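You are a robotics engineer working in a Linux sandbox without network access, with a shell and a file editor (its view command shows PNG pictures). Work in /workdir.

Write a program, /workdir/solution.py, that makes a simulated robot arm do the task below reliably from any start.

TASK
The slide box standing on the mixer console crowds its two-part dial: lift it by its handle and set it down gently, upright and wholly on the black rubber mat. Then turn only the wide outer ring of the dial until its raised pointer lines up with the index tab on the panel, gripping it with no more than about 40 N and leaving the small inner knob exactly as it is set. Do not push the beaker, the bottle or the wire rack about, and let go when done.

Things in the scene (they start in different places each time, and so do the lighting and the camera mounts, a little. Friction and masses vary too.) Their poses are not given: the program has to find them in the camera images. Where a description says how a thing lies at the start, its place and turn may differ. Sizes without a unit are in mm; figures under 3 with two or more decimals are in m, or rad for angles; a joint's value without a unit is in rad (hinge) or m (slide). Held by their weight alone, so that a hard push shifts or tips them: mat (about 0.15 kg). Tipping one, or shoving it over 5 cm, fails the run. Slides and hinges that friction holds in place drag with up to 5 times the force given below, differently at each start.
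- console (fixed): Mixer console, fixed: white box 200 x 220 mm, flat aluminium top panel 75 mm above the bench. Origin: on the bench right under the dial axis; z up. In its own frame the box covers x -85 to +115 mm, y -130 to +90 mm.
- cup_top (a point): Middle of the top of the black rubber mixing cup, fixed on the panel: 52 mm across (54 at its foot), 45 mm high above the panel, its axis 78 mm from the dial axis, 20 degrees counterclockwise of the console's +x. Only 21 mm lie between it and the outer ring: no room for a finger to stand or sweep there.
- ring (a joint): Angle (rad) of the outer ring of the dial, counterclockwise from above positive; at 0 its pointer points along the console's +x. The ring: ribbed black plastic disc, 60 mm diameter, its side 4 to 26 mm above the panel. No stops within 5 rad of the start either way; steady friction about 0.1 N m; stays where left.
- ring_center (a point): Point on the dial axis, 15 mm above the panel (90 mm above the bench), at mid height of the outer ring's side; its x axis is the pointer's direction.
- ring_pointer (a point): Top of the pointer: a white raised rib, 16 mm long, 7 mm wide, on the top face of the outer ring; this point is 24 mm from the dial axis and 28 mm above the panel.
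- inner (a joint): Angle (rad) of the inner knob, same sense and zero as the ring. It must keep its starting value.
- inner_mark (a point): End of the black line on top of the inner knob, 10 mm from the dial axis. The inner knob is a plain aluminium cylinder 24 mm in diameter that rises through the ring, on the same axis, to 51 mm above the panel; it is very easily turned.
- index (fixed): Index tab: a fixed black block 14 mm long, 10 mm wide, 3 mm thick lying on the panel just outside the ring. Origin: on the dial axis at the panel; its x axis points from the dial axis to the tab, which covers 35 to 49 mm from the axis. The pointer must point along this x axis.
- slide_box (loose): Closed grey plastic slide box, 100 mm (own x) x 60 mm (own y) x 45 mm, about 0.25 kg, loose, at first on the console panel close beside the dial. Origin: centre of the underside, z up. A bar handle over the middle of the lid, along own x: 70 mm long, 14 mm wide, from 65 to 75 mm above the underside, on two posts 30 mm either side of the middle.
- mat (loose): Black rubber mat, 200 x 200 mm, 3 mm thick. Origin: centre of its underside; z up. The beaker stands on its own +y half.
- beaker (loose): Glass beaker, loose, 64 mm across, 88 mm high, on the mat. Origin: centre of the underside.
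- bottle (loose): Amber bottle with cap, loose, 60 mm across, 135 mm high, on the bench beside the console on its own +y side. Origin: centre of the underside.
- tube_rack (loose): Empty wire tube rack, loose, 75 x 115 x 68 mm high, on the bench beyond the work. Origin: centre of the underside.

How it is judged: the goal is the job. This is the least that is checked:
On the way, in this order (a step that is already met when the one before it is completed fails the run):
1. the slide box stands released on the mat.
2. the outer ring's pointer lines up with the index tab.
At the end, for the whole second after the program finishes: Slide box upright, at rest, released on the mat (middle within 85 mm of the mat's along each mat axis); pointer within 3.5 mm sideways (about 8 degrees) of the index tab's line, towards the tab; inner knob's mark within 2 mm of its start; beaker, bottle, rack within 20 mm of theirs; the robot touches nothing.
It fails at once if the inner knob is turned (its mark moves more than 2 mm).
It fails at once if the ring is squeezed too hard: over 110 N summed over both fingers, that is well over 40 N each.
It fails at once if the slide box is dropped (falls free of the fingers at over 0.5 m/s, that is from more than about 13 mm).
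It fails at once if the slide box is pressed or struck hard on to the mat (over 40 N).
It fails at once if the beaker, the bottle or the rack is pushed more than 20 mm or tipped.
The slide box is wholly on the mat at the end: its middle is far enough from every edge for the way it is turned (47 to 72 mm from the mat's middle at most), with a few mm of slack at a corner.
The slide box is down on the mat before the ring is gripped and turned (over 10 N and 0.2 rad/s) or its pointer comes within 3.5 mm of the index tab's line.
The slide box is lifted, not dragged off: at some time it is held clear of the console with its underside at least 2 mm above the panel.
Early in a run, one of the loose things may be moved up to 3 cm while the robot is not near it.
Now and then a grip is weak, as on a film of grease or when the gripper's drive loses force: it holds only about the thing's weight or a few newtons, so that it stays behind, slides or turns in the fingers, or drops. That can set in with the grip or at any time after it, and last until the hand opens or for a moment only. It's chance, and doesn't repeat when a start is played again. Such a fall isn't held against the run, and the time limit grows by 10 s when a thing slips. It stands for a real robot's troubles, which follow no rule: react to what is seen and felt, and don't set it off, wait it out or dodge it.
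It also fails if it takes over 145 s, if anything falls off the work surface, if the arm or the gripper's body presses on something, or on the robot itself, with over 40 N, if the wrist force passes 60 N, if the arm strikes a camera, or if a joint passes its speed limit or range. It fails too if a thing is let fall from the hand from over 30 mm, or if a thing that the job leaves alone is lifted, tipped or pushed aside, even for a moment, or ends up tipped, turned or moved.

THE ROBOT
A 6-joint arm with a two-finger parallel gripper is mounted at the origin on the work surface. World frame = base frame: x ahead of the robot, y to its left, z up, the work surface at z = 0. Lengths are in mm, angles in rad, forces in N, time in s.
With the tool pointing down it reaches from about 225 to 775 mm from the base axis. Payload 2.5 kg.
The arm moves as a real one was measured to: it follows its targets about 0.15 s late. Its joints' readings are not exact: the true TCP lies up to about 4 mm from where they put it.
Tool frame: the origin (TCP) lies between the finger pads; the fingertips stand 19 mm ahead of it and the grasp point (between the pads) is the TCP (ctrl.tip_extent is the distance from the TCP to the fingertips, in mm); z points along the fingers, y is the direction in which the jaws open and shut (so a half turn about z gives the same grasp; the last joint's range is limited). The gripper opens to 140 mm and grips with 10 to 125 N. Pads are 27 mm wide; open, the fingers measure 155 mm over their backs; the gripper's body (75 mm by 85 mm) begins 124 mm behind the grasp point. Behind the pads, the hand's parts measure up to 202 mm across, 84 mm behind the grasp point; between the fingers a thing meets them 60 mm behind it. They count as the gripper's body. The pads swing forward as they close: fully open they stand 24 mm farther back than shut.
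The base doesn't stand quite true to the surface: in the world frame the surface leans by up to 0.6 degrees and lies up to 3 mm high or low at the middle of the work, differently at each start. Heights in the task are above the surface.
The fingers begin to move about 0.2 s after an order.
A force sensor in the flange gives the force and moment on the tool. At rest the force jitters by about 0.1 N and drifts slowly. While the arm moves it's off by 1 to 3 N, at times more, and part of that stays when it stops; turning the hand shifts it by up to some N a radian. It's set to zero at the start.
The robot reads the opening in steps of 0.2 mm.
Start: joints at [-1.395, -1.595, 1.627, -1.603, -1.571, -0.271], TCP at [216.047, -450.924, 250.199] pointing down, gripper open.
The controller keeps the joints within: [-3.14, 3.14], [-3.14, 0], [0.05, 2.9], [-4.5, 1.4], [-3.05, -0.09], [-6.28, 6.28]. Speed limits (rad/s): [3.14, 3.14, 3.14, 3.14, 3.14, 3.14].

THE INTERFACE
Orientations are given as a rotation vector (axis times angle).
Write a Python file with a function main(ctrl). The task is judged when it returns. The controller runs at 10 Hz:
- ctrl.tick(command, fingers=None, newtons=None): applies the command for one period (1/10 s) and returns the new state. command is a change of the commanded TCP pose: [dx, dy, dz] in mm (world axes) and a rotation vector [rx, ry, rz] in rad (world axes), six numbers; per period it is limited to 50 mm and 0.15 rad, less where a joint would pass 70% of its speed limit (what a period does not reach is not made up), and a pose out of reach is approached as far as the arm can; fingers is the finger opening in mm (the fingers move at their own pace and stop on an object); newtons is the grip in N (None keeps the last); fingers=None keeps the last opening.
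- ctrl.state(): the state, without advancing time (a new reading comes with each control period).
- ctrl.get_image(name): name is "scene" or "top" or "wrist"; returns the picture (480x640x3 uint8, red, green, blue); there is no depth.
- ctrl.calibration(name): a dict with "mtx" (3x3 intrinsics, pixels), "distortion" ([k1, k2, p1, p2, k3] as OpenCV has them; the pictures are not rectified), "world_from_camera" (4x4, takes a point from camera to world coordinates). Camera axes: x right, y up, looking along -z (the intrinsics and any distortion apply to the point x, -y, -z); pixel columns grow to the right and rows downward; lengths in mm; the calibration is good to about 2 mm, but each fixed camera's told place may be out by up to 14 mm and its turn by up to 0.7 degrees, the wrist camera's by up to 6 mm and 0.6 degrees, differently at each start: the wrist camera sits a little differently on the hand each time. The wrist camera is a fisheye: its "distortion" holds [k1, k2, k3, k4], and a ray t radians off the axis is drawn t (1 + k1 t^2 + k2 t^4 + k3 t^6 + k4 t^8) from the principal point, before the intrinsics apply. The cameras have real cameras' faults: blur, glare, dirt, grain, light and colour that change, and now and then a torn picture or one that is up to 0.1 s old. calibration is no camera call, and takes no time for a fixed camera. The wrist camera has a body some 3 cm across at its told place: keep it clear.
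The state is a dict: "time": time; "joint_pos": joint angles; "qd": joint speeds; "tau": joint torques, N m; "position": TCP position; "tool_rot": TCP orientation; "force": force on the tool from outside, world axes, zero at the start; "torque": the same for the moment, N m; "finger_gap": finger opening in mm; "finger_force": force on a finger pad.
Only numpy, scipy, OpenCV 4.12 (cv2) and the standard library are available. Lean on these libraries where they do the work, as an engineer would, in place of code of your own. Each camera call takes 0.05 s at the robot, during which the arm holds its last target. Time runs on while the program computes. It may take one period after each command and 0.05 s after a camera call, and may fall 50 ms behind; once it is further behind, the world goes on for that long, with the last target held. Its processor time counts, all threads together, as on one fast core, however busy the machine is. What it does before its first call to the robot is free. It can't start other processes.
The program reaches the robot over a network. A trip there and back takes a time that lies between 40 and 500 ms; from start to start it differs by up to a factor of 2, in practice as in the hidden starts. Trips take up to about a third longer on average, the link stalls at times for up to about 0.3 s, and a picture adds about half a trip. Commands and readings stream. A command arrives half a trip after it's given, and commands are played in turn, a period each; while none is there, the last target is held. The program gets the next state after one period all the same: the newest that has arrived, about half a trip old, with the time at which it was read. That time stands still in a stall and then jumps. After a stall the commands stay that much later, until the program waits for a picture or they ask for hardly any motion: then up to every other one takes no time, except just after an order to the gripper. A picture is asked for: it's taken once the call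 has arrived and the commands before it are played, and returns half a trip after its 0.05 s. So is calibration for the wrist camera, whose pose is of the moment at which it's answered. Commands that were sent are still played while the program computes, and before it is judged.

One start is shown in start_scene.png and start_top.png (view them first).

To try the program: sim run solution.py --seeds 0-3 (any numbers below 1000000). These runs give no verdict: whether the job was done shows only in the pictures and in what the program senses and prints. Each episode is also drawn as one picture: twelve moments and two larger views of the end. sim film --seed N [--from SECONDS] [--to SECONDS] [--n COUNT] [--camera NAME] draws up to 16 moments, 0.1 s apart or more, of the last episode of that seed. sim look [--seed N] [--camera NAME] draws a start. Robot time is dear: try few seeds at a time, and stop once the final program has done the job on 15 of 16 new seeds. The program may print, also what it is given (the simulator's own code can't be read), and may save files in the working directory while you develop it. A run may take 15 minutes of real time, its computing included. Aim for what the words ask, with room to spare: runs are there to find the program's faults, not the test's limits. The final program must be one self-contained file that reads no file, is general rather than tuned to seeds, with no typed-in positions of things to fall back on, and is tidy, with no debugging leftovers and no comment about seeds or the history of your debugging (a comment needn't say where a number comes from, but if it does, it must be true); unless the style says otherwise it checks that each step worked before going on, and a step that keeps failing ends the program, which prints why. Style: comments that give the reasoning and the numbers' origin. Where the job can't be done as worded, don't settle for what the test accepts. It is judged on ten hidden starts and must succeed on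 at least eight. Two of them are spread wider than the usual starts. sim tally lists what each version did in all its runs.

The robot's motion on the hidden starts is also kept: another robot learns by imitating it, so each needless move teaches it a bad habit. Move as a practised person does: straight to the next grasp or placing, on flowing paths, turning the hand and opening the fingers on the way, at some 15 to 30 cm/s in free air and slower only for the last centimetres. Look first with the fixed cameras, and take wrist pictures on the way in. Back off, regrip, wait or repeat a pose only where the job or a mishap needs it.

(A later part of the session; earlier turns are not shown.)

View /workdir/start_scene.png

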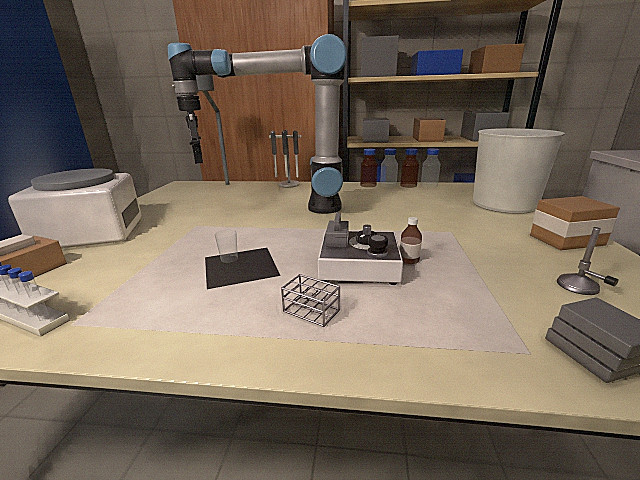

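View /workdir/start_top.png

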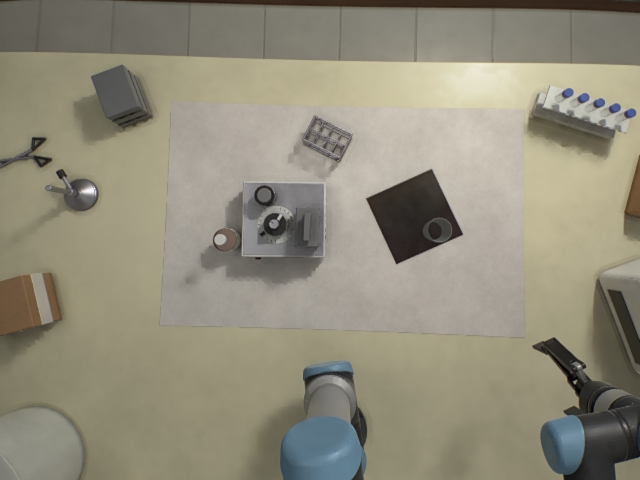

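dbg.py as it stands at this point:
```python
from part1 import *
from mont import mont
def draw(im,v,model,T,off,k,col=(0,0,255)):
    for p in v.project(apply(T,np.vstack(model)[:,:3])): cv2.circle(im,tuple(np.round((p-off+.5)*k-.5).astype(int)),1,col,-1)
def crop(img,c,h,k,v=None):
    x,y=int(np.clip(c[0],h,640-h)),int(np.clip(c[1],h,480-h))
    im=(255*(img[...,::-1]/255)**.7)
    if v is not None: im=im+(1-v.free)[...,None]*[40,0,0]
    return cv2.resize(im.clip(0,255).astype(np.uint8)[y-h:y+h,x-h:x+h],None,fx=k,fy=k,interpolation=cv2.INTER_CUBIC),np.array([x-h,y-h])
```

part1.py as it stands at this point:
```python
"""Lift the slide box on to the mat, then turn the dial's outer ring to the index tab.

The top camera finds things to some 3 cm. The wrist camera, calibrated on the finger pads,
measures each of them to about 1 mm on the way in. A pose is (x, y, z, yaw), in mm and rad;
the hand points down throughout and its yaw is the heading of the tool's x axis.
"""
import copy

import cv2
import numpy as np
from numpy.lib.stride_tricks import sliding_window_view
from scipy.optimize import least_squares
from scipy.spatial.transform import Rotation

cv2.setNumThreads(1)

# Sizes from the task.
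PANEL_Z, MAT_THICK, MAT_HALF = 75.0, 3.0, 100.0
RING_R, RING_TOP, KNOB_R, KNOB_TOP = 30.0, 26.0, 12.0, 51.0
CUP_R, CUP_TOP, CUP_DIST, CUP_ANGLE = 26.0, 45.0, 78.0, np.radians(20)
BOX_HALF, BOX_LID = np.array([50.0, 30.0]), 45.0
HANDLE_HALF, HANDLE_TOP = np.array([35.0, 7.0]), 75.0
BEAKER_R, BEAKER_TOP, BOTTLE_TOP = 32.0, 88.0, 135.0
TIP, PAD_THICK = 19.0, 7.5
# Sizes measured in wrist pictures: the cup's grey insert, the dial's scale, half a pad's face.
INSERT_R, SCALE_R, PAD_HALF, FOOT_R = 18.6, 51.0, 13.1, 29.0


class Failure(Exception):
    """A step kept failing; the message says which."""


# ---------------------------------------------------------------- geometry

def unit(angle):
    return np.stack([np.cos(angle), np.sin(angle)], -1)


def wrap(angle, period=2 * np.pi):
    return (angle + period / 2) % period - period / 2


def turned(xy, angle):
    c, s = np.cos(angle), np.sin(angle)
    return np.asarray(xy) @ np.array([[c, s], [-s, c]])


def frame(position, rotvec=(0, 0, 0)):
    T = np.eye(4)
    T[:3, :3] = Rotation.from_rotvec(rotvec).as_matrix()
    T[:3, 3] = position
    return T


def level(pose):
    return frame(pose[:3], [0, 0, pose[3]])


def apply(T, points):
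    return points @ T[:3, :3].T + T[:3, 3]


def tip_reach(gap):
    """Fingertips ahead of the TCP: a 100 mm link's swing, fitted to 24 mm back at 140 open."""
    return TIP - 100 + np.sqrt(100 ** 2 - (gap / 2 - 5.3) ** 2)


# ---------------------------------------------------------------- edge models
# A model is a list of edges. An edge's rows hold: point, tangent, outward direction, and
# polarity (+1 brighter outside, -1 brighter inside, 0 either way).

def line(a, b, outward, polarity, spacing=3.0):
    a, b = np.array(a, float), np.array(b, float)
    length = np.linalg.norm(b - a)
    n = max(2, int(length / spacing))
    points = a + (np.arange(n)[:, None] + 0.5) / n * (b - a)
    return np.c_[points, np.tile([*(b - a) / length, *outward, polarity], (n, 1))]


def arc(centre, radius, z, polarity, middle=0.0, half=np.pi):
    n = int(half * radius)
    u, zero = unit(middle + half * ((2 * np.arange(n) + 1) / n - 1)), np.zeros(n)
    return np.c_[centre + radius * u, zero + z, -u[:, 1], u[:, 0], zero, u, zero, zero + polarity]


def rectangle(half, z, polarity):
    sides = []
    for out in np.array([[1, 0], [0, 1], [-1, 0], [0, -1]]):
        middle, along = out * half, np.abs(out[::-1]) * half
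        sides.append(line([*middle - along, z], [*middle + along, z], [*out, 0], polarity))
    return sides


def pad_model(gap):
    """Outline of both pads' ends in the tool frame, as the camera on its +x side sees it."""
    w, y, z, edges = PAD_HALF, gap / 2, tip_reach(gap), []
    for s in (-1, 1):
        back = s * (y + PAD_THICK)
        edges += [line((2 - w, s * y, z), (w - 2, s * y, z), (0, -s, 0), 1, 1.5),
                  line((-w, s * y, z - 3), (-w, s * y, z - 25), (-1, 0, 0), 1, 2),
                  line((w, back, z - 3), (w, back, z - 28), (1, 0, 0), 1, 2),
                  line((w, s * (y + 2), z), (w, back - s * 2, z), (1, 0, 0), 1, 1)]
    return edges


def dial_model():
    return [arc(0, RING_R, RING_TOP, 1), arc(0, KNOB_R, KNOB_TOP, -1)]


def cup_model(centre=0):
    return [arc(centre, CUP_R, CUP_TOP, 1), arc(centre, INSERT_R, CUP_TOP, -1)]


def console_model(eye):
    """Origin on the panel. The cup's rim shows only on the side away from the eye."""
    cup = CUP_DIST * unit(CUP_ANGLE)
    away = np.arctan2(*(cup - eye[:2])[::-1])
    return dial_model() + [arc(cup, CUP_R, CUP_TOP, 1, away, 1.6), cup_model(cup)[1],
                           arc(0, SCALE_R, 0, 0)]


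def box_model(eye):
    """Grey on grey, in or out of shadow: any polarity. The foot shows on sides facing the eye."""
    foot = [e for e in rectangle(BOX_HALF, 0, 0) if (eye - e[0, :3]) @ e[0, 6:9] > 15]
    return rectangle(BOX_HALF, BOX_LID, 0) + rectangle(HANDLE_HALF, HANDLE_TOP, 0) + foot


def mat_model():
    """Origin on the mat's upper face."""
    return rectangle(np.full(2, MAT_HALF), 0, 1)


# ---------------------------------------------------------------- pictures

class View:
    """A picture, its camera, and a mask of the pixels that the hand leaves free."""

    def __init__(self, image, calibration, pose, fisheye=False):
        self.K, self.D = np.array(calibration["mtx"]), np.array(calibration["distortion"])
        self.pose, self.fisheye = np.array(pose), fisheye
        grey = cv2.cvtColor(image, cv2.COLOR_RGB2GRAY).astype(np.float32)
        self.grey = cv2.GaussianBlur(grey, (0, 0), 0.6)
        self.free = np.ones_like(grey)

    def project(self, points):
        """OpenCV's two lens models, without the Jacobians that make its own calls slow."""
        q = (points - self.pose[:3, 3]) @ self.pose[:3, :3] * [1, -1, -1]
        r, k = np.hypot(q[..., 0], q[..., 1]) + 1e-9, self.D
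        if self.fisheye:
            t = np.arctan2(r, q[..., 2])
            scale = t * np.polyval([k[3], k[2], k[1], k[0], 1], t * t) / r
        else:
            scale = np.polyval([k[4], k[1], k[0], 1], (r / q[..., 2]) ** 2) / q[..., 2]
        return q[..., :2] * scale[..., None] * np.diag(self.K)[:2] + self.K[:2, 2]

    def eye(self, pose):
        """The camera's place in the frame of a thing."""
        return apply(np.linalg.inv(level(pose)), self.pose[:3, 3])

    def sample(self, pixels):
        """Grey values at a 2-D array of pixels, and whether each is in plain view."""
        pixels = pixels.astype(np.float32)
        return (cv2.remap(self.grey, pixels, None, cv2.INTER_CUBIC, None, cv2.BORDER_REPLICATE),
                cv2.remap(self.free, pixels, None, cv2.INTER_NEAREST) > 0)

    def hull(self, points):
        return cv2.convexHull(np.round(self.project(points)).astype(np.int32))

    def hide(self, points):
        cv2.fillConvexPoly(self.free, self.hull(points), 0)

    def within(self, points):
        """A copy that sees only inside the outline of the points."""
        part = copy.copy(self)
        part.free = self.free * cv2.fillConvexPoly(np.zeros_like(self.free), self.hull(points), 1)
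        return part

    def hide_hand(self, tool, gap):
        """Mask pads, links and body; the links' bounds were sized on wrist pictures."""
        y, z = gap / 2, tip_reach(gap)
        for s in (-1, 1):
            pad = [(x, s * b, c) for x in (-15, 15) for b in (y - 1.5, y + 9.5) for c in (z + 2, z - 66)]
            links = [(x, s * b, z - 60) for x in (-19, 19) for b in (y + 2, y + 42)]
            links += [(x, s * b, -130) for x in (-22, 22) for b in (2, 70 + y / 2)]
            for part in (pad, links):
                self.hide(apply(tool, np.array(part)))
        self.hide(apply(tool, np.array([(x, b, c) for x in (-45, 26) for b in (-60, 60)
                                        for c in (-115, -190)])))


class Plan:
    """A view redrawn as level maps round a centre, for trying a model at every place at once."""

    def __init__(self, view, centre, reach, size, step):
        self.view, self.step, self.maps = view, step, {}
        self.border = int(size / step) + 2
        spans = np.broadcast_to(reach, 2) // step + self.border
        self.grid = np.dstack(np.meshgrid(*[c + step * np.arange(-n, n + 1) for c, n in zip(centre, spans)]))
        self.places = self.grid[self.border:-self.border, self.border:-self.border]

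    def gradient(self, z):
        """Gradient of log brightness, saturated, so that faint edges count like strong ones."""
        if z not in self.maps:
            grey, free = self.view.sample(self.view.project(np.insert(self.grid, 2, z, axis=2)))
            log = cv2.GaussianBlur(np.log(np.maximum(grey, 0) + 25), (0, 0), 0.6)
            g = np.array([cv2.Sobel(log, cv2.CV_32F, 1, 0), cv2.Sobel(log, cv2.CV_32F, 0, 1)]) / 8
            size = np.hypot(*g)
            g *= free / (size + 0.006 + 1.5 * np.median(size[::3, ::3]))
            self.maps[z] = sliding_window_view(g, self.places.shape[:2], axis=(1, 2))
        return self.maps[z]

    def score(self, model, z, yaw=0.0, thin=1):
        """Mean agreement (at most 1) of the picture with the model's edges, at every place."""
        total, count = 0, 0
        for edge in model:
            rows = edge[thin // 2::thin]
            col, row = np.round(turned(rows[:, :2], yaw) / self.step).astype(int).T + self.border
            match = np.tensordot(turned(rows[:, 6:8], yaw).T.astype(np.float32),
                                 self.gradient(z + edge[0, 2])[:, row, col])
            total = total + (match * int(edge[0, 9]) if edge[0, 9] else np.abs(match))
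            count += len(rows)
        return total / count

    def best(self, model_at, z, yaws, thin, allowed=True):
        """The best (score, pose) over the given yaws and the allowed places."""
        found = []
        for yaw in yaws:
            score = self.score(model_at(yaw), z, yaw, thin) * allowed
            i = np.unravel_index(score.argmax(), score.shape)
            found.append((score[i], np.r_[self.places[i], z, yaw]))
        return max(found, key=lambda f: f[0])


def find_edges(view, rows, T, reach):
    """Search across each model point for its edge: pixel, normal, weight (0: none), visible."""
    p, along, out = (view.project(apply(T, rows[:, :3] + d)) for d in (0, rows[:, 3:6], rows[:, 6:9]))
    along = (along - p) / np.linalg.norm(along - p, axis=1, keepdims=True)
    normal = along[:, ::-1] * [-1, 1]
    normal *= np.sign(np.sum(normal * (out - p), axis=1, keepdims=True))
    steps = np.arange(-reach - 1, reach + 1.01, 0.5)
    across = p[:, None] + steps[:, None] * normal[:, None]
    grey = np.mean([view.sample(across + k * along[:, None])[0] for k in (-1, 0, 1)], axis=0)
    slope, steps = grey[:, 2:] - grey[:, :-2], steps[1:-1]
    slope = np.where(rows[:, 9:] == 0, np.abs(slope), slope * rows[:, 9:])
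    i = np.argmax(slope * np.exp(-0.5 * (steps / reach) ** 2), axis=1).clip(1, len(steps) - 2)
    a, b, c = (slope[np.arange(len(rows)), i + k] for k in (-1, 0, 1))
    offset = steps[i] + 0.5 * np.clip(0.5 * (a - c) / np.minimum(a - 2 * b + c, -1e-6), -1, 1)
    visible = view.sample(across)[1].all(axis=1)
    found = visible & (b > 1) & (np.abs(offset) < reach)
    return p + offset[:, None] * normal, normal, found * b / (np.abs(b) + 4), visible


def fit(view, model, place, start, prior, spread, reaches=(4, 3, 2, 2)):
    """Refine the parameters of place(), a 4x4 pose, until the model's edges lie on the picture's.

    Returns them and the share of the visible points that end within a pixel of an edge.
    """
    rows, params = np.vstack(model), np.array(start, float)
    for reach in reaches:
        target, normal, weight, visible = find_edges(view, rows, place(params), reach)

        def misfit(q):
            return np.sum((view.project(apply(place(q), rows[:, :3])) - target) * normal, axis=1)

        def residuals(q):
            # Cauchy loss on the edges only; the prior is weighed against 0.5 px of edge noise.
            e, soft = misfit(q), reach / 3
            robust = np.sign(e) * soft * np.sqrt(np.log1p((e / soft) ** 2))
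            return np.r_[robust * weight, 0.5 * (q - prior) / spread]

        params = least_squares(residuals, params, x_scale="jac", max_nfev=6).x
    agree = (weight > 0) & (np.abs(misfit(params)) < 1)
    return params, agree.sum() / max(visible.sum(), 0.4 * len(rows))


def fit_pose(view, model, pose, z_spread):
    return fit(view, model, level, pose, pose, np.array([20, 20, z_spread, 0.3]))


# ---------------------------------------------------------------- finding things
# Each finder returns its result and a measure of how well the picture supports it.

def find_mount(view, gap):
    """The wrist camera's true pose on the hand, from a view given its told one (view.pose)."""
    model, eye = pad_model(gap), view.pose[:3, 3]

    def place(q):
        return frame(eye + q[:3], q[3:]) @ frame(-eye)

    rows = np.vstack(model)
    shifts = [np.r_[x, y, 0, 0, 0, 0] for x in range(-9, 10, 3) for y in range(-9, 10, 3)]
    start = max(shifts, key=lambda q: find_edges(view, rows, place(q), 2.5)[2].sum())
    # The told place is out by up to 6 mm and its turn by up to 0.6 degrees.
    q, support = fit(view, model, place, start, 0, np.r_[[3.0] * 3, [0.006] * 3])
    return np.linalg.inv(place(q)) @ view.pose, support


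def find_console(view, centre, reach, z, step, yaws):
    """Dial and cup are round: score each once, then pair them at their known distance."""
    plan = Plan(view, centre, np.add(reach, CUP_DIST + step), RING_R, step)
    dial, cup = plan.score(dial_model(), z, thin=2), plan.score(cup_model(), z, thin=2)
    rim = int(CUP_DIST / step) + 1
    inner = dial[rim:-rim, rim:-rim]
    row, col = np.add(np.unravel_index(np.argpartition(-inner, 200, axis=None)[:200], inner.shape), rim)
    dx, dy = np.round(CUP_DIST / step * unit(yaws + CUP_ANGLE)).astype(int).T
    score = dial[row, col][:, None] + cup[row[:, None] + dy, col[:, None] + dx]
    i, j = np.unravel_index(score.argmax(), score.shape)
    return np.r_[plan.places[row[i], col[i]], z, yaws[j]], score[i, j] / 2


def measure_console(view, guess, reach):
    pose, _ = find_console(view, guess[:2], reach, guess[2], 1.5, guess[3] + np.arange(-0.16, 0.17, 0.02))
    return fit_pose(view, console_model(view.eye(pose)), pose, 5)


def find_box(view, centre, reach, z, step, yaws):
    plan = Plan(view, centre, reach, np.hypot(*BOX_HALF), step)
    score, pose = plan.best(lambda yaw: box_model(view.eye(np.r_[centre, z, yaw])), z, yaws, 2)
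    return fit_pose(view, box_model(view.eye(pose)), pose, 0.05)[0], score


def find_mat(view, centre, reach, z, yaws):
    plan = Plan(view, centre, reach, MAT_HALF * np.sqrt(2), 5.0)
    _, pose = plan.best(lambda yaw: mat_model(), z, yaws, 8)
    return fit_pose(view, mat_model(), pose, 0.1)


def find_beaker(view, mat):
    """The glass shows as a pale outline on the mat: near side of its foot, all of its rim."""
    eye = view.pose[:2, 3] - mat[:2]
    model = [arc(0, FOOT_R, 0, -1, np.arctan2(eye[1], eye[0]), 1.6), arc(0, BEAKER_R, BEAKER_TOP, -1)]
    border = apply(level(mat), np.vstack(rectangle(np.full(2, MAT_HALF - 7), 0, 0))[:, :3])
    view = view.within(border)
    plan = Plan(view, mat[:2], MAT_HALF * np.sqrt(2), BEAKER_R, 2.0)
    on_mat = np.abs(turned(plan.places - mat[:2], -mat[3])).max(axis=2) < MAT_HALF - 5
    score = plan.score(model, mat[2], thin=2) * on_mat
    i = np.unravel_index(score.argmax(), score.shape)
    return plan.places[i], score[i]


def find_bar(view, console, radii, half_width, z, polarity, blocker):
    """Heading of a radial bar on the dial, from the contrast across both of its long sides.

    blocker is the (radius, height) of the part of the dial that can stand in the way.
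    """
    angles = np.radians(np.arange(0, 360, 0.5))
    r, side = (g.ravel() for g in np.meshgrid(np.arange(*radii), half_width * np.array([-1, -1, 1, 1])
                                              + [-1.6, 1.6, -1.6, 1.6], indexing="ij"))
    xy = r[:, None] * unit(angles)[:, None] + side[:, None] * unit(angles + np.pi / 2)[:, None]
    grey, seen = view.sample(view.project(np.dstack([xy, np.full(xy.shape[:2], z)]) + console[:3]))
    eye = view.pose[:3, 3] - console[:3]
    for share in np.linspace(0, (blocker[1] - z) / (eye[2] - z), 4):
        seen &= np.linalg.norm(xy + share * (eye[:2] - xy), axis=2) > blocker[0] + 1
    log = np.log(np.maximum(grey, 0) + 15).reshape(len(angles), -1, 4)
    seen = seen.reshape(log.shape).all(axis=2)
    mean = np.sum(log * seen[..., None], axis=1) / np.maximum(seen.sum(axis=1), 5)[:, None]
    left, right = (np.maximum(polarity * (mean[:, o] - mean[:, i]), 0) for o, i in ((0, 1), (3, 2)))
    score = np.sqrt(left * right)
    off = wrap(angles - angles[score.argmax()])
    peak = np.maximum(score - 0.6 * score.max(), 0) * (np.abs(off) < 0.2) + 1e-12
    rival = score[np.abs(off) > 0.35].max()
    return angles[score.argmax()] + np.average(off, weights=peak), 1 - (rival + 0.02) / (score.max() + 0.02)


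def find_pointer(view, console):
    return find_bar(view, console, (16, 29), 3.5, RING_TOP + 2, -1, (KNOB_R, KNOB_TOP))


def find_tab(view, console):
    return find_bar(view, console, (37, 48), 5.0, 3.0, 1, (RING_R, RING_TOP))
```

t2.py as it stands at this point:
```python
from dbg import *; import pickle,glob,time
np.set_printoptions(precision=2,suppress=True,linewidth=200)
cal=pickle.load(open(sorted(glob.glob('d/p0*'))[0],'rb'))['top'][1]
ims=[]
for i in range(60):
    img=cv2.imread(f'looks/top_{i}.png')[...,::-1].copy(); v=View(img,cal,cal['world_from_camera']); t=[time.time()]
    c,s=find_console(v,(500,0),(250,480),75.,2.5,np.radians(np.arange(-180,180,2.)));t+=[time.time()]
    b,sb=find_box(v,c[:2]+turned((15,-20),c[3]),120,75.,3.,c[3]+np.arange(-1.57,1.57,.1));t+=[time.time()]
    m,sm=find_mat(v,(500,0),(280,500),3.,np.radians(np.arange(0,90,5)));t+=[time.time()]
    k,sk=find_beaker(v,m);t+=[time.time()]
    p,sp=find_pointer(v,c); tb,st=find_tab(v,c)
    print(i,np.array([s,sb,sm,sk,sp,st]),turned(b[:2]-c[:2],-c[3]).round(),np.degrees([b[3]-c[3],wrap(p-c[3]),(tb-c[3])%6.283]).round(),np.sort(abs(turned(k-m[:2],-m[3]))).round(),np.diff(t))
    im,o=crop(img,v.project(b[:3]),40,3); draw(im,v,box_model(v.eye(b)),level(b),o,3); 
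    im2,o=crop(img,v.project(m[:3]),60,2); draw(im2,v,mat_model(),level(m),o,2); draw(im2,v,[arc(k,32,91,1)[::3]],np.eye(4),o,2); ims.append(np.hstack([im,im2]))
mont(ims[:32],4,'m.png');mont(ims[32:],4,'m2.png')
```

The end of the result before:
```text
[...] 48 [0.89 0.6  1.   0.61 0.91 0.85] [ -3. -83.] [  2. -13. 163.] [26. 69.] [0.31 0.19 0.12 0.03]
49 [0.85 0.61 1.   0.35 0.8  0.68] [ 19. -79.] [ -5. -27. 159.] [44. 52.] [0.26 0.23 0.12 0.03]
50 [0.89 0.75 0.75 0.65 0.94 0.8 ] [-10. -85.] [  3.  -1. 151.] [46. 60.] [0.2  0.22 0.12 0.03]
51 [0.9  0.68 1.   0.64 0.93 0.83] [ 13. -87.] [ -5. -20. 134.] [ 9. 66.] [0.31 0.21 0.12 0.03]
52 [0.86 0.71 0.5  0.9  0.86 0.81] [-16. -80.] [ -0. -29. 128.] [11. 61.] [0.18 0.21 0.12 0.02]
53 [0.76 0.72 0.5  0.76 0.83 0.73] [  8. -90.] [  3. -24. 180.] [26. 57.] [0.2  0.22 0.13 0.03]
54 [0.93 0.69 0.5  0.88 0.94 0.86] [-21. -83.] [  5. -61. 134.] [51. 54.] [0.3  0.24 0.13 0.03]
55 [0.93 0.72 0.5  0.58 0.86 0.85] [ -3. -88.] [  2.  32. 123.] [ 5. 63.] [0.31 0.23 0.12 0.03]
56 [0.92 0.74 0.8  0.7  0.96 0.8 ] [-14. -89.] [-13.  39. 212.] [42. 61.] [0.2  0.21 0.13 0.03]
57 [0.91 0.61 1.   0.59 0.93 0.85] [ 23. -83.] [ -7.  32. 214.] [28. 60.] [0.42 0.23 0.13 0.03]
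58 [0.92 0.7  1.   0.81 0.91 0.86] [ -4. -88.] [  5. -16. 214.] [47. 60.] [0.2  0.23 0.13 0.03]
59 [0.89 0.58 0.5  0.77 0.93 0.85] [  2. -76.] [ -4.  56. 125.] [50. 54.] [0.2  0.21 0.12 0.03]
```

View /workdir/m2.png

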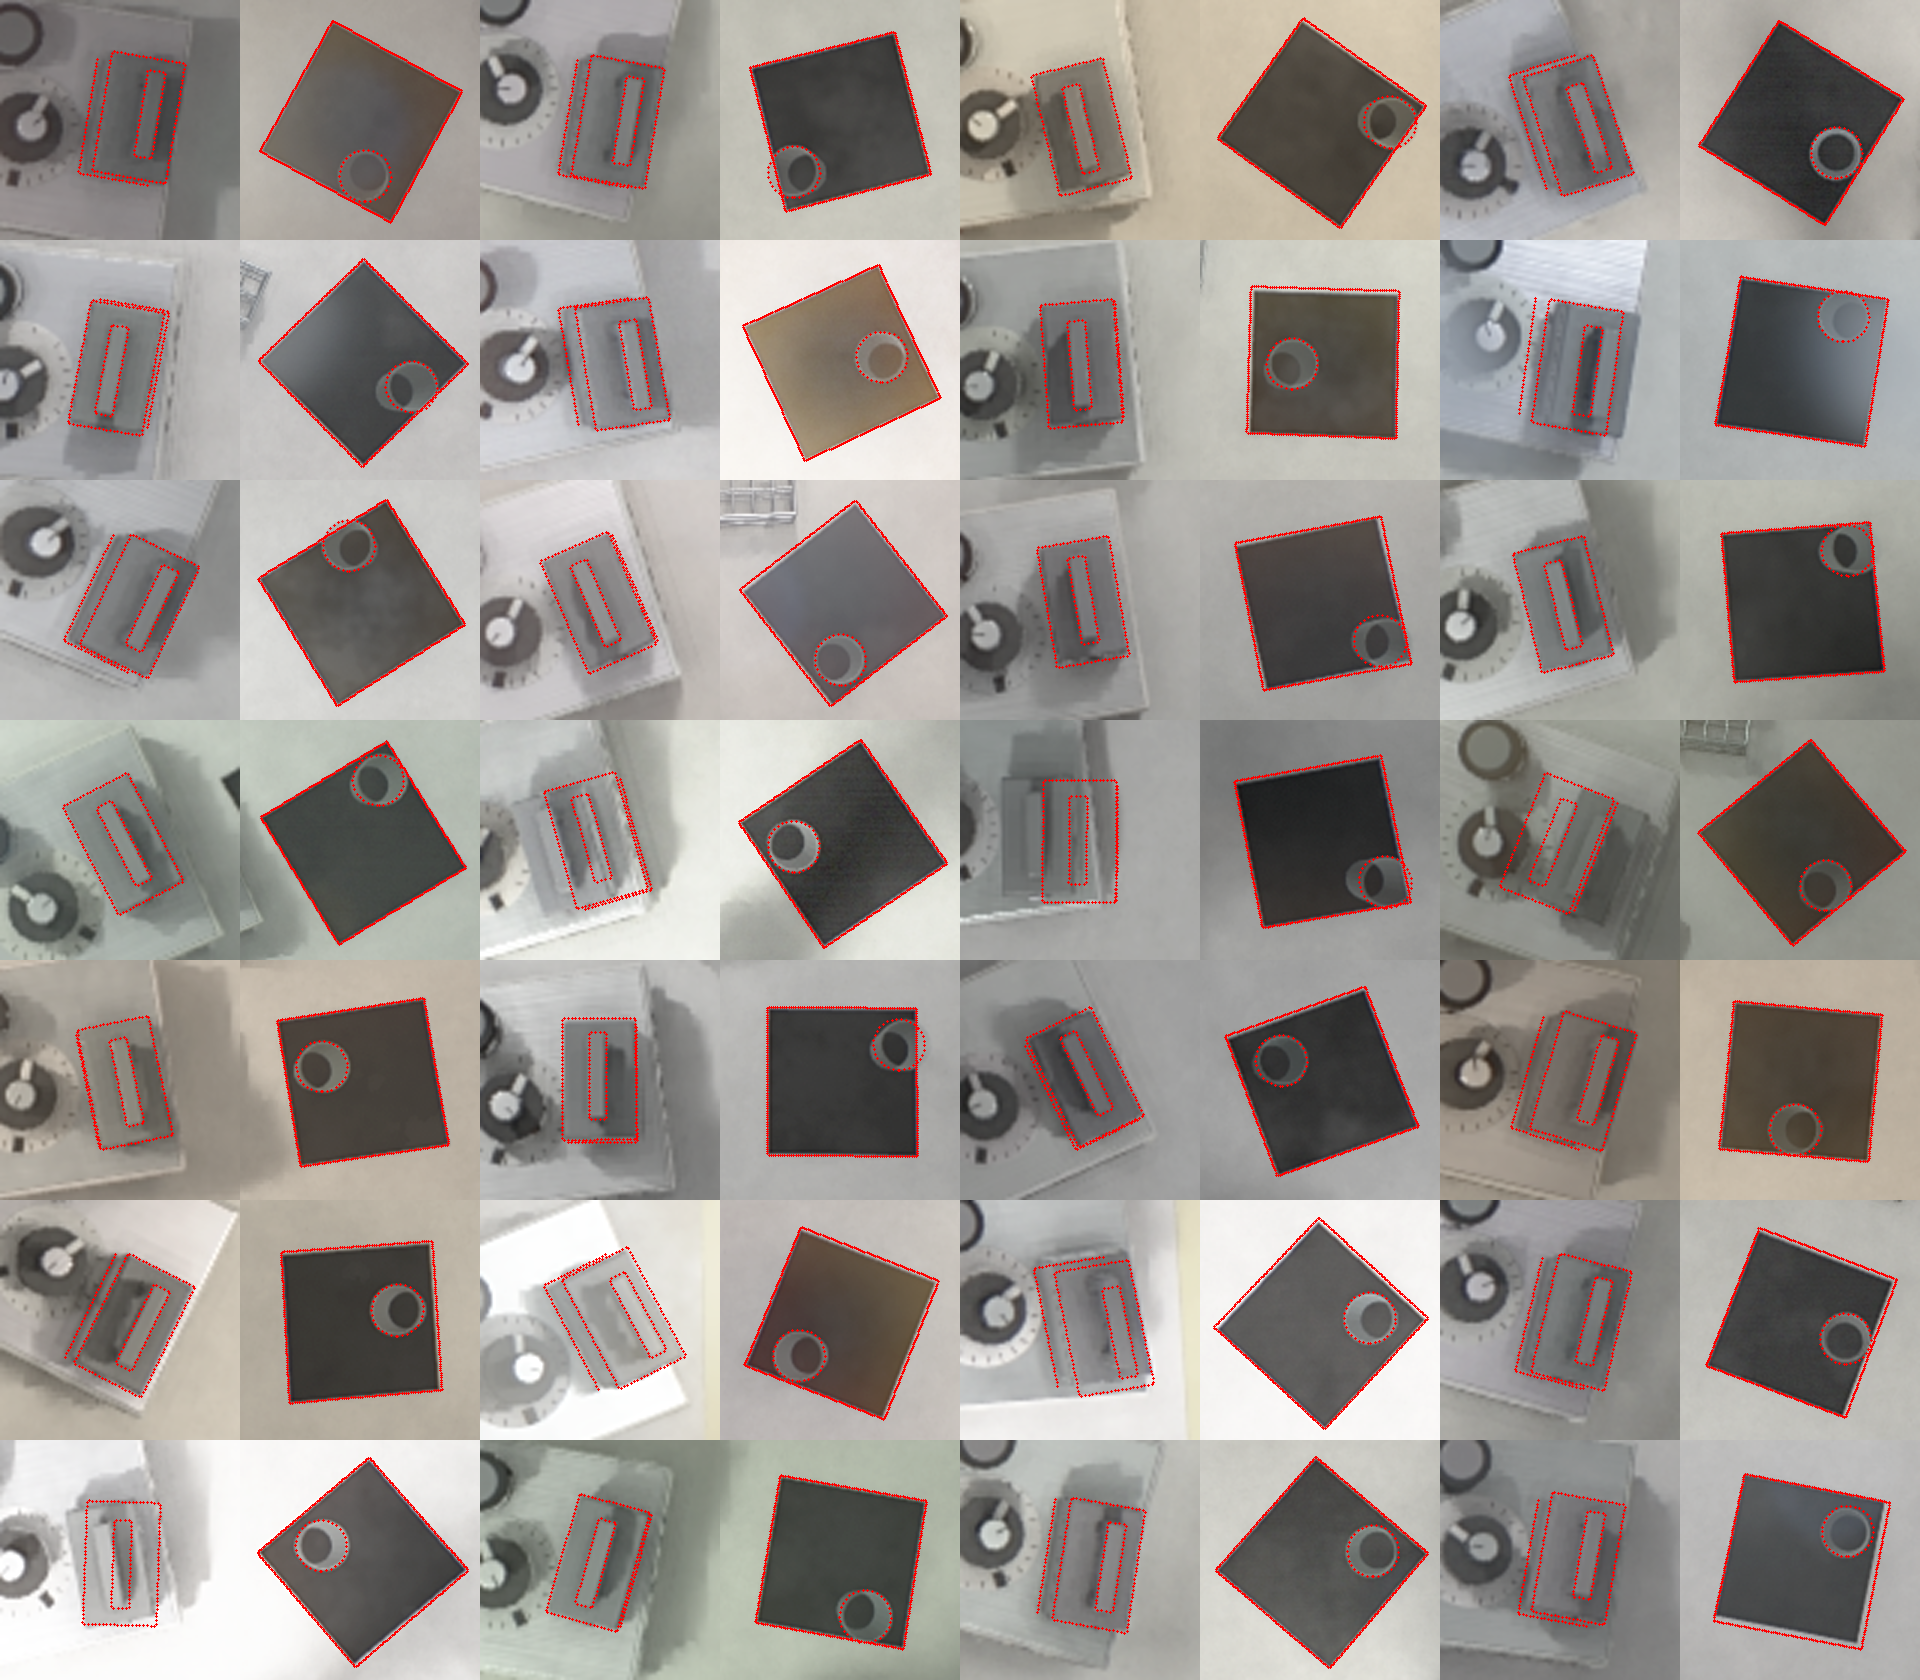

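```bash
cd /workdir; python3 - <<'E'
s=open('part1.py').read()
a=s.index("def box_model"); b=s.index("def mat_model")
s=s[:a]+'''def box_model(eye, polarity):
    """The outline has the given polarity; edges within it, grey on grey, may have either."""
    edges = rectangle(HANDLE_HALF, HANDLE_TOP, 0)
    for lid, foot in zip(rectangle(BOX_HALF, BOX_LID, polarity), rectangle(BOX_HALF, 0, polarity)):
        if (eye - foot[0, :3]) @ foot[0, 6:9] > 15:  # this side faces the eye
            lid[:, 9] = 0
            edges.append(foot)
        edges.append(lid)
    return edges


'''+s[b:]
a=s.index("def find_box"); b=s.index("def find_mat")
s=s[:a]+'''def find_box(view, centre, reach, z, step, yaws, polarity=1):
    """The box is darker than panel and bench (polarity 1) and paler than the mat (-1)."""
    plan = Plan(view, centre, reach, np.hypot(*BOX_HALF), step)
    score, pose = plan.best(lambda yaw: box_model(view.eye(np.r_[centre, z, yaw]), polarity), z, yaws, 2)
    return fit_pose(view, box_model(view.eye(pose), polarity), pose, 0.05)[0], score


'''+s[b:]
open('part1.py','w').write(s)
t=open('t2.py').read()
t=t.replace("box_model(v.eye(b))","box_model(v.eye(b),1)").replace("2.)));t","2.)));c=fit_pose(v,console_model(v.eye(c)),c,.1,)[0];t")
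open('t2.py','w').write(t)
E
OMP_NUM_THREADS=1 python3 t2.py | cut -c1-75
cat > t3.py <<'E'
from dbg import *; import pickle,glob,time
np.set_printoptions(precision=2,suppress=True,linewidth=200)
ims=[]
for f in sorted(glob.glob('d/p1*')):
    d=pickle.load(open(f,'rb')); R=d['rec']
    tool=lambda r:frame(r['state']['position'],r['state']['tool_rot'])
    M0=np.linalg.inv(tool(R[1]))@R[1]['cal']['world_from_camera']
    t=time.time();M,s=find_mount(View(R[1]['img'],R[1]['cal'],M0,True),140); print('mount',(M-M0)[:3,3],s,time.time()-t)
    g=np.r_[d['console'][:2],75,d['console'][2]]
    for i in (2,3,4,5,6):
        r=R[i]; v=View(r['img'],r['cal'],tool(r)@M,True); v.hide_hand(tool(r),r['state']['finger_gap']); t=[time.time()]
        c,s=measure_console(v,g,40); t+=[time.time()]
        b,sb=find_box(v,c[:2]+turned((10,-85),c[3]),50,c[2],1.5,c[3]+np.arange(-.45,.46,.05));t+=[time.time()]
        p,sp=find_pointer(v,c); tb,st=find_tab(v,c);t+=[time.time()]
        print(i,c,round(s,2),b,round(sb,2),np.degrees([p,tb]),np.array([sp,st]),np.diff(t))
        if i in(2,3,4,5):
            im,o=crop(r['img'],(300,280),120,2,v); draw(im,v,box_model(v.eye(b),1),level(b),o,2); draw(im,v,console_model(v.eye(c)),level(c),o,2,(0,255,0)); ims.append(im)
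    for i in (2,8,9):
        r=R[i]; v=View(r['img'],r['cal'],tool(r)@M,True); v.hide_hand(tool(r),r['state']['finger_gap'])
        m,sm=find_mat(v,d['mat'],60,c[2]-72,np.radians(np.arange(0,90,5))); k,sk=find_beaker(v,m); print(' mat',m,sm,k,sk,fit_pose(v,mat_model(),m,10))
mont(ims,4,'m.png')
E
python3 t3.py
```

View /workdir/m.png

```text
0 [0.78 0.63 1.   0.6  0.86 0.73] [-16. -81.] [  5.  20. 207.] [ 6. 59.] [0
1 [0.93 0.69 1.   0.63 0.92 0.9 ] [-11. -84.] [ -4.  59. 152.] [11. 55.] [0
2 [0.89 0.61 1.   0.39 0.9  0.89] [  8. -93.] [ -1. -48. 161.] [18. 49.] [0
3 [0.88 0.65 0.45 0.62 0.95 0.82] [  6. -80.] [ -4.  24. 162.] [15. 59.] [0
4 [0.89 0.64 0.66 0.29 0.92 0.85] [ 14. -76.] [  7. -34. 160.] [39. 44.] [0
5 [0.89 0.64 0.42 0.67 0.94 0.86] [ 23. -78.] [ -2. -62. 163.] [ 3. 61.] [0
6 [0.92 0.67 1.   0.69 0.83 0.88] [ 24. -81.] [ -6.  -5. 118.] [37. 66.] [0
7 [0.9  0.68 0.58 0.64 0.95 0.83] [ -2. -84.] [  6.   1. 144.] [35. 59.] [0
8 [0.87 0.59 0.5  0.74 0.85 0.86] [-10. -79.] [ -3.  -3. 135.] [13. 57.] [0
9 [0.89 0.69 0.5  0.83 0.89 0.76] [ 16. -79.] [ -4. -54. 118.] [28. 53.] [0
10 [0.91 0.53 1.   0.35 0.94 0.87] [ 21. -85.] [ -4.  23. 176.] [39. 44.] [
11 [0.88 0.75 0.53 0.34 0.94 0.84] [ -7. -85.] [  2. -45. 186.] [ 1. 55.] [
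12 [0.9  0.67 1.   0.67 0.89 0.88] [-10. -85.] [ -1. -37. 127.] [52. 55.] [
13 [0.89 0.68 0.5  0.56 0.91 0.76] [  0. -80.] [ -0. -49. 126.] [39. 60.] [
14 [0.9  0.67 0.95 0.65 0.94 0.86] [ 12. -85.] [ -4. -61. 183.] [18. 65.] [
15 [0.9  0.75 1.   0.61 0.95 0.83] [ 22. -86.] [ -1.  38. 175.] [36. 62.] [
16 [0.83 0.61 0.72 0.85 0.89 0.81] [ 10. -81.] [  1.   8. 134.] [39. 58.] [
17 [0.88 0.72 0.5  0.82 0.92 0.76] [ 25. -79.] [  1.  47. 124.] [11. 51.] [
18 [0.93 0.61 0.5  0.7  0.89 0.91] [ 19. -79.] [  4.   4. 212.] [23. 65.] [
19 [0.86 0.72 0.5  0.39 0.92 0.77] [ -7. -85.] [  1.  16. 159.] [10. 56.] [
20 [0.89 0.64 0.5  0.83 0.94 0.87] [-16. -86.] [  4. -52. 148.] [53. 55.] [
21 [0.88 0.65 0.5  0.54 0.89 0.85] [-11. -79.] [ -4. -35. 219.] [32. 58.] [
22 [0.9  0.64 0.53 0.84 0.95 0.88] [ -6. -86.] [ -2.   7. 166.] [45. 56.] [
23 [0.89 0.73 1.   0.28 0.94 0.86] [ -1. -84.] [ -0.  34. 123.] [22. 62.] [
24 [0.9  0.67 0.5  0.79 0.92 0.82] [-19. -78.] [ -7.  -5. 214.] [17. 55.] [
25 [0.88 0.64 0.5  0.47 0.94 0.78] [ 14. -70.] [ -1. -11. 153.] [37. 58.] [
26 [0.91 0.62 0.93 0.41 0.83 0.89] [  5. -91.] [  0. -27. 216.] [40. 55.] [
27 [0.83 0.62 0.5  0.73 0.92 0.81] [ 18. -85.] [  3. -60. 207.] [30. 57.] [
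28 [0.87 0.73 0.52 0.5  0.86 0.79] [-17. -76.] [ -5.  61. 200.] [ 3. 58.] [
29 [0.9  0.58 1.   0.59 0.89 0.85] [ 18. -81.] [  4. -27. 218.] [10. 57.] [
30 [0.92 0.8  1.   0.36 0.94 0.88] [ -3. -83.] [  1. -23. 210.] [25. 42.] [
31 [0.89 0.67 0.73 0.75 0.81 0.8 ] [-13. -85.] [ -4.  23. 190.] [24. 53.] [
32 [0.9  0.62 1.   0.56 0.91 0.87] [ 21. -86.] [ -1. -23. 181.] [41. 56.] [
33 [0.92 0.71 1.   0.6  0.93 0.86] [ -5. -91.] [  3.  38. 128.] [60. 62.] [
34 [0.83 0.8  0.81 0.39 0.86 0.91] [-12. -76.] [  6. -59. 194.] [43. 51.] [
35 [0.91 0.63 1.   0.51 0.9  0.78] [ -5. -89.] [ -7. -56. 218.] [ 9. 59.] [
36 [0.92 0.72 0.84 0.55 0.92 0.85] [ 21. -87.] [ -4. -50. 183.] [ 1. 58.] [
37 [0.9  0.71 1.   0.76 0.96 0.87] [-14. -82.] [ -4. -51. 143.] [26. 54.] [
38 [0.82 0.74 0.5  0.72 0.93 0.83] [ 11. -83.] [ -1. -24. 193.] [13. 58.] [
39 [0.89 0.68 1.   0.46 0.93 0.04] [-10. -88.] [  0. -18.  24.] [54. 64.] [
40 [0.92 0.75 1.   0.55 0.93 0.84] [-20. -89.] [ -4. -30. 182.] [33. 62.] [
41 [0.92 0.76 0.53 0.76 0.93 0.82] [ -1. -81.] [  6. -40. 150.] [54. 61.] [
42 [0.86 0.7  0.5  0.26 0.95 0.84] [ 15. -81.] [  1.  25. 181.] [42. 53.] [
43 [0.91 0.68 1.   0.29 0.93 0.79] [ -8. -84.] [ -3. -17. 145.] [42. 62.] [
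44 [0.91 0.58 1.   0.5  0.92 0.86] [ 22. -95.] [  5.  34. 214.] [42. 63.] [
45 [0.91 0.65 1.   0.74 0.87 0.87] [-17. -79.] [  1. -42. 189.] [43. 65.] [
46 [0.9  0.64 0.54 0.3  0.93 0.85] [-18. -84.] [-14.  32. 197.] [44. 59.] [
47 [0.88 0.53 1.   0.56 0.89 0.79] [ 16. -81.] [ -4.  27. 173.] [28. 63.] [
48 [0.89 0.59 1.   0.61 0.94 0.86] [ -4. -85.] [  2. -17. 165.] [26. 69.] [
49 [0.85 0.6  1.   0.35 0.85 0.72] [ 12. -77.] [ -8. -28. 155.] [44. 52.] [
50 [0.89 0.75 0.75 0.65 0.95 0.82] [-14. -84.] [  1.  -3. 149.] [46. 60.] [
51 [0.9  0.68 1.   0.64 0.93 0.85] [ 12. -86.] [ -5. -20. 133.] [ 9. 66.] [
52 [0.86 0.66 0.5  0.9  0.91 0.82] [-18. -78.] [ -1. -28. 127.] [11. 61.] [
53 [0.76 0.71 0.5  0.76 0.91 0.74] [  6. -88.] [  3. -21. 178.] [26. 57.] [
54 [0.93 0.68 0.5  0.88 0.95 0.88] [-22. -82.] [  4. -60. 131.] [51. 54.] [
55 [0.93 0.71 0.5  0.58 0.89 0.86] [ -4. -88.] [  1.  31. 121.] [ 5. 63.] [
56 [0.92 0.73 0.8  0.7  0.96 0.8 ] [-15. -89.] [-13.  39. 212.] [42. 61.] [
57 [0.91 0.55 1.   0.59 0.92 0.85] [  21. -118.] [ -5.  34. 215.] [28. 60.]
58 [0.92 0.69 1.   0.81 0.9  0.87] [ -1. -88.] [  5. -16. 217.] [47. 60.] [
59 [0.89 0.57 0.5  0.77 0.93 0.82] [  2. -78.] [ -4.  53. 127.] [50. 54.] [
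mount [2.99 3.74 0.18] 0.975 0.18056964874267578
2 [ 546.16 -102.61   69.7     0.4 ] 0.82 [ 577.72 -182.92   69.7     0.32] 0.36 [ 84.32 171.58] [0.88 0.27] [0.25 0.16 0.04]
3 [ 545.96 -102.58   70.15    0.4 ] 0.82 [ 574.5  -184.94   70.15    0.36] 0.31 [ 84.4  355.32] [0.86 0.18] [0.16 0.16 0.04]
4 [ 545.43 -103.11   72.17    0.39] 0.8 [ 567.22 -186.01   72.17    0.32] 0.47 [ 82.95 173.85] [0.95 0.83] [0.22 0.17 0.04]
5 [ 546.93 -103.85   72.82    0.4 ] 0.87 [ 539.56 -127.72   72.82    0.8 ] 0.14 [ 83.36 174.19] [0.95 0.86] [0.32 0.17 0.04]
6 [ 547.04 -102.45   71.83    0.6 ] 0.87 [ 569.04 -185.46   71.83    0.32] 0.53 [ 82.26 173.9 ] [0.96 0.87] [0.28 0.18 0.05]
 mat [548.63 218.24  -0.13   0.99] 1.0 [568.63 278.24] 0.2470903 (array([548.8 , 217.65,   0.67,   0.99]), np.float64(1.0))
 mat [544.76 219.79  -0.05   0.99] 1.0 [566.76 275.79] 0.53676784 (array([544.73, 219.77,   1.6 ,   0.99]), np.float64(1.0))
 mat [544.75 219.73  -0.02   0.99] 1.0 [566.75 275.73] 0.51904476 (array([544.6 , 219.7 ,   1.68,   0.99]), np.float64(1.0))
mount [ 3.92 -1.37  1.25] 1.0 0.14765644073486328
2 [554.29 143.66  75.26  -0.44] 0.87 [501.29  75.9   75.26  -0.35] 0.44 [354.95 323.84] [0.92 0.04] [0.18 0.19 0.04]
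3 [554.28 143.77  74.51  -0.44] 0.9 [518.91  35.01  74.51  -0.3 ] 0.33 [354.82 261.16] [0.97 0.1 ] [0.15 0.16 0.04]
4 [553.29 143.74  75.04  -0.44] 0.86 [500.29  76.79  75.03  -0.36] 0.66 [354.44 179.84] [0.93 0.79] [0.27 0.17 0.05]
5 [552.82 142.32  75.67  -0.44] 0.8 [569.83 112.01  75.67  -0.66] 0.18 [353.28 180.26] [0.94 0.83] [0.2  0.16 0.04]
6 [554.75 142.34  73.58  -0.62] 0.88 [500.98  74.95  73.59  -0.36] 0.63 [353.51 180.11] [0.95 0.87] [0.18 0.19 0.04]
 mat [ 573.23 -215.34    1.48    1.43] 1.0 [ 517.23 -203.34] 0.53774786 (array([ 573.19, -215.88,    0.25,    1.43]), np.float64(1.0))
 mat [ 576.13 -216.15    1.66    1.43] 1.0 [ 608.13 -212.15] 0.19690286 (array([ 576.04, -216.16,    3.12,    1.43]), np.float64(1.0))
 mat [ 575.82 -216.35    1.7     1.43] 1.0 [ 609.82 -214.35] 0.19215593 (array([ 575.71, -216.29,    3.27,    1.43]), np.float64(1.0))
mount [ 4.91 -0.45 -1.63] 1.0 0.18233990669250488
2 [556.39 168.47  70.13  -0.37] 0.83 [533.76  83.92  70.13  -0.26] 0.43 [287.72 230.67] [0.88 0.16] [0.25 0.18 0.04]
3 [556.63 169.26  67.99  -0.37] 0.79 [537.31  77.55  67.99  -0.42] 0.39 [286.04 265.27] [0.94 0.04] [0.24 0.17 0.04]
4 [554.99 168.54  71.84  -0.38] 0.84 [533.25  84.38  71.85  -0.26] 0.51 [288.05 140.02] [0.95 0.9 ] [0.25 0.19 0.04]
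5 [555.01 166.84  71.97  -0.37] 0.92 [576.06 132.59  71.97  -0.51] 0.16 [288.54 139.94] [0.95 0.88] [0.22 0.17 0.04]
6 [556.72 167.78  70.04  -0.48] 0.9 [527.99  72.16  70.04  -0.17] 0.35 [288.73 140.48] [0.96 0.89] [0.19 0.19 0.04]
 mat [ 634.21 -158.63   -1.84    0.34] 1.0 [ 632.21 -222.63] 0.2857881 (array([ 634.12, -158.09,   -0.39,    0.34]), np.float64(1.0))
 mat [ 635.96 -158.02   -1.86    0.34] 1.0 [ 635.96 -222.02] 0.50530463 (array([ 635.96, -158.01,   -0.4 ,    0.34]), np.float64(1.0))
 mat [ 635.79 -157.85   -1.86    0.34] 1.0 [ 635.79 -221.85] 0.4074696 (array([ 635.68, -157.77,   -0.41,    0.34]), np.float64(1.0))
```

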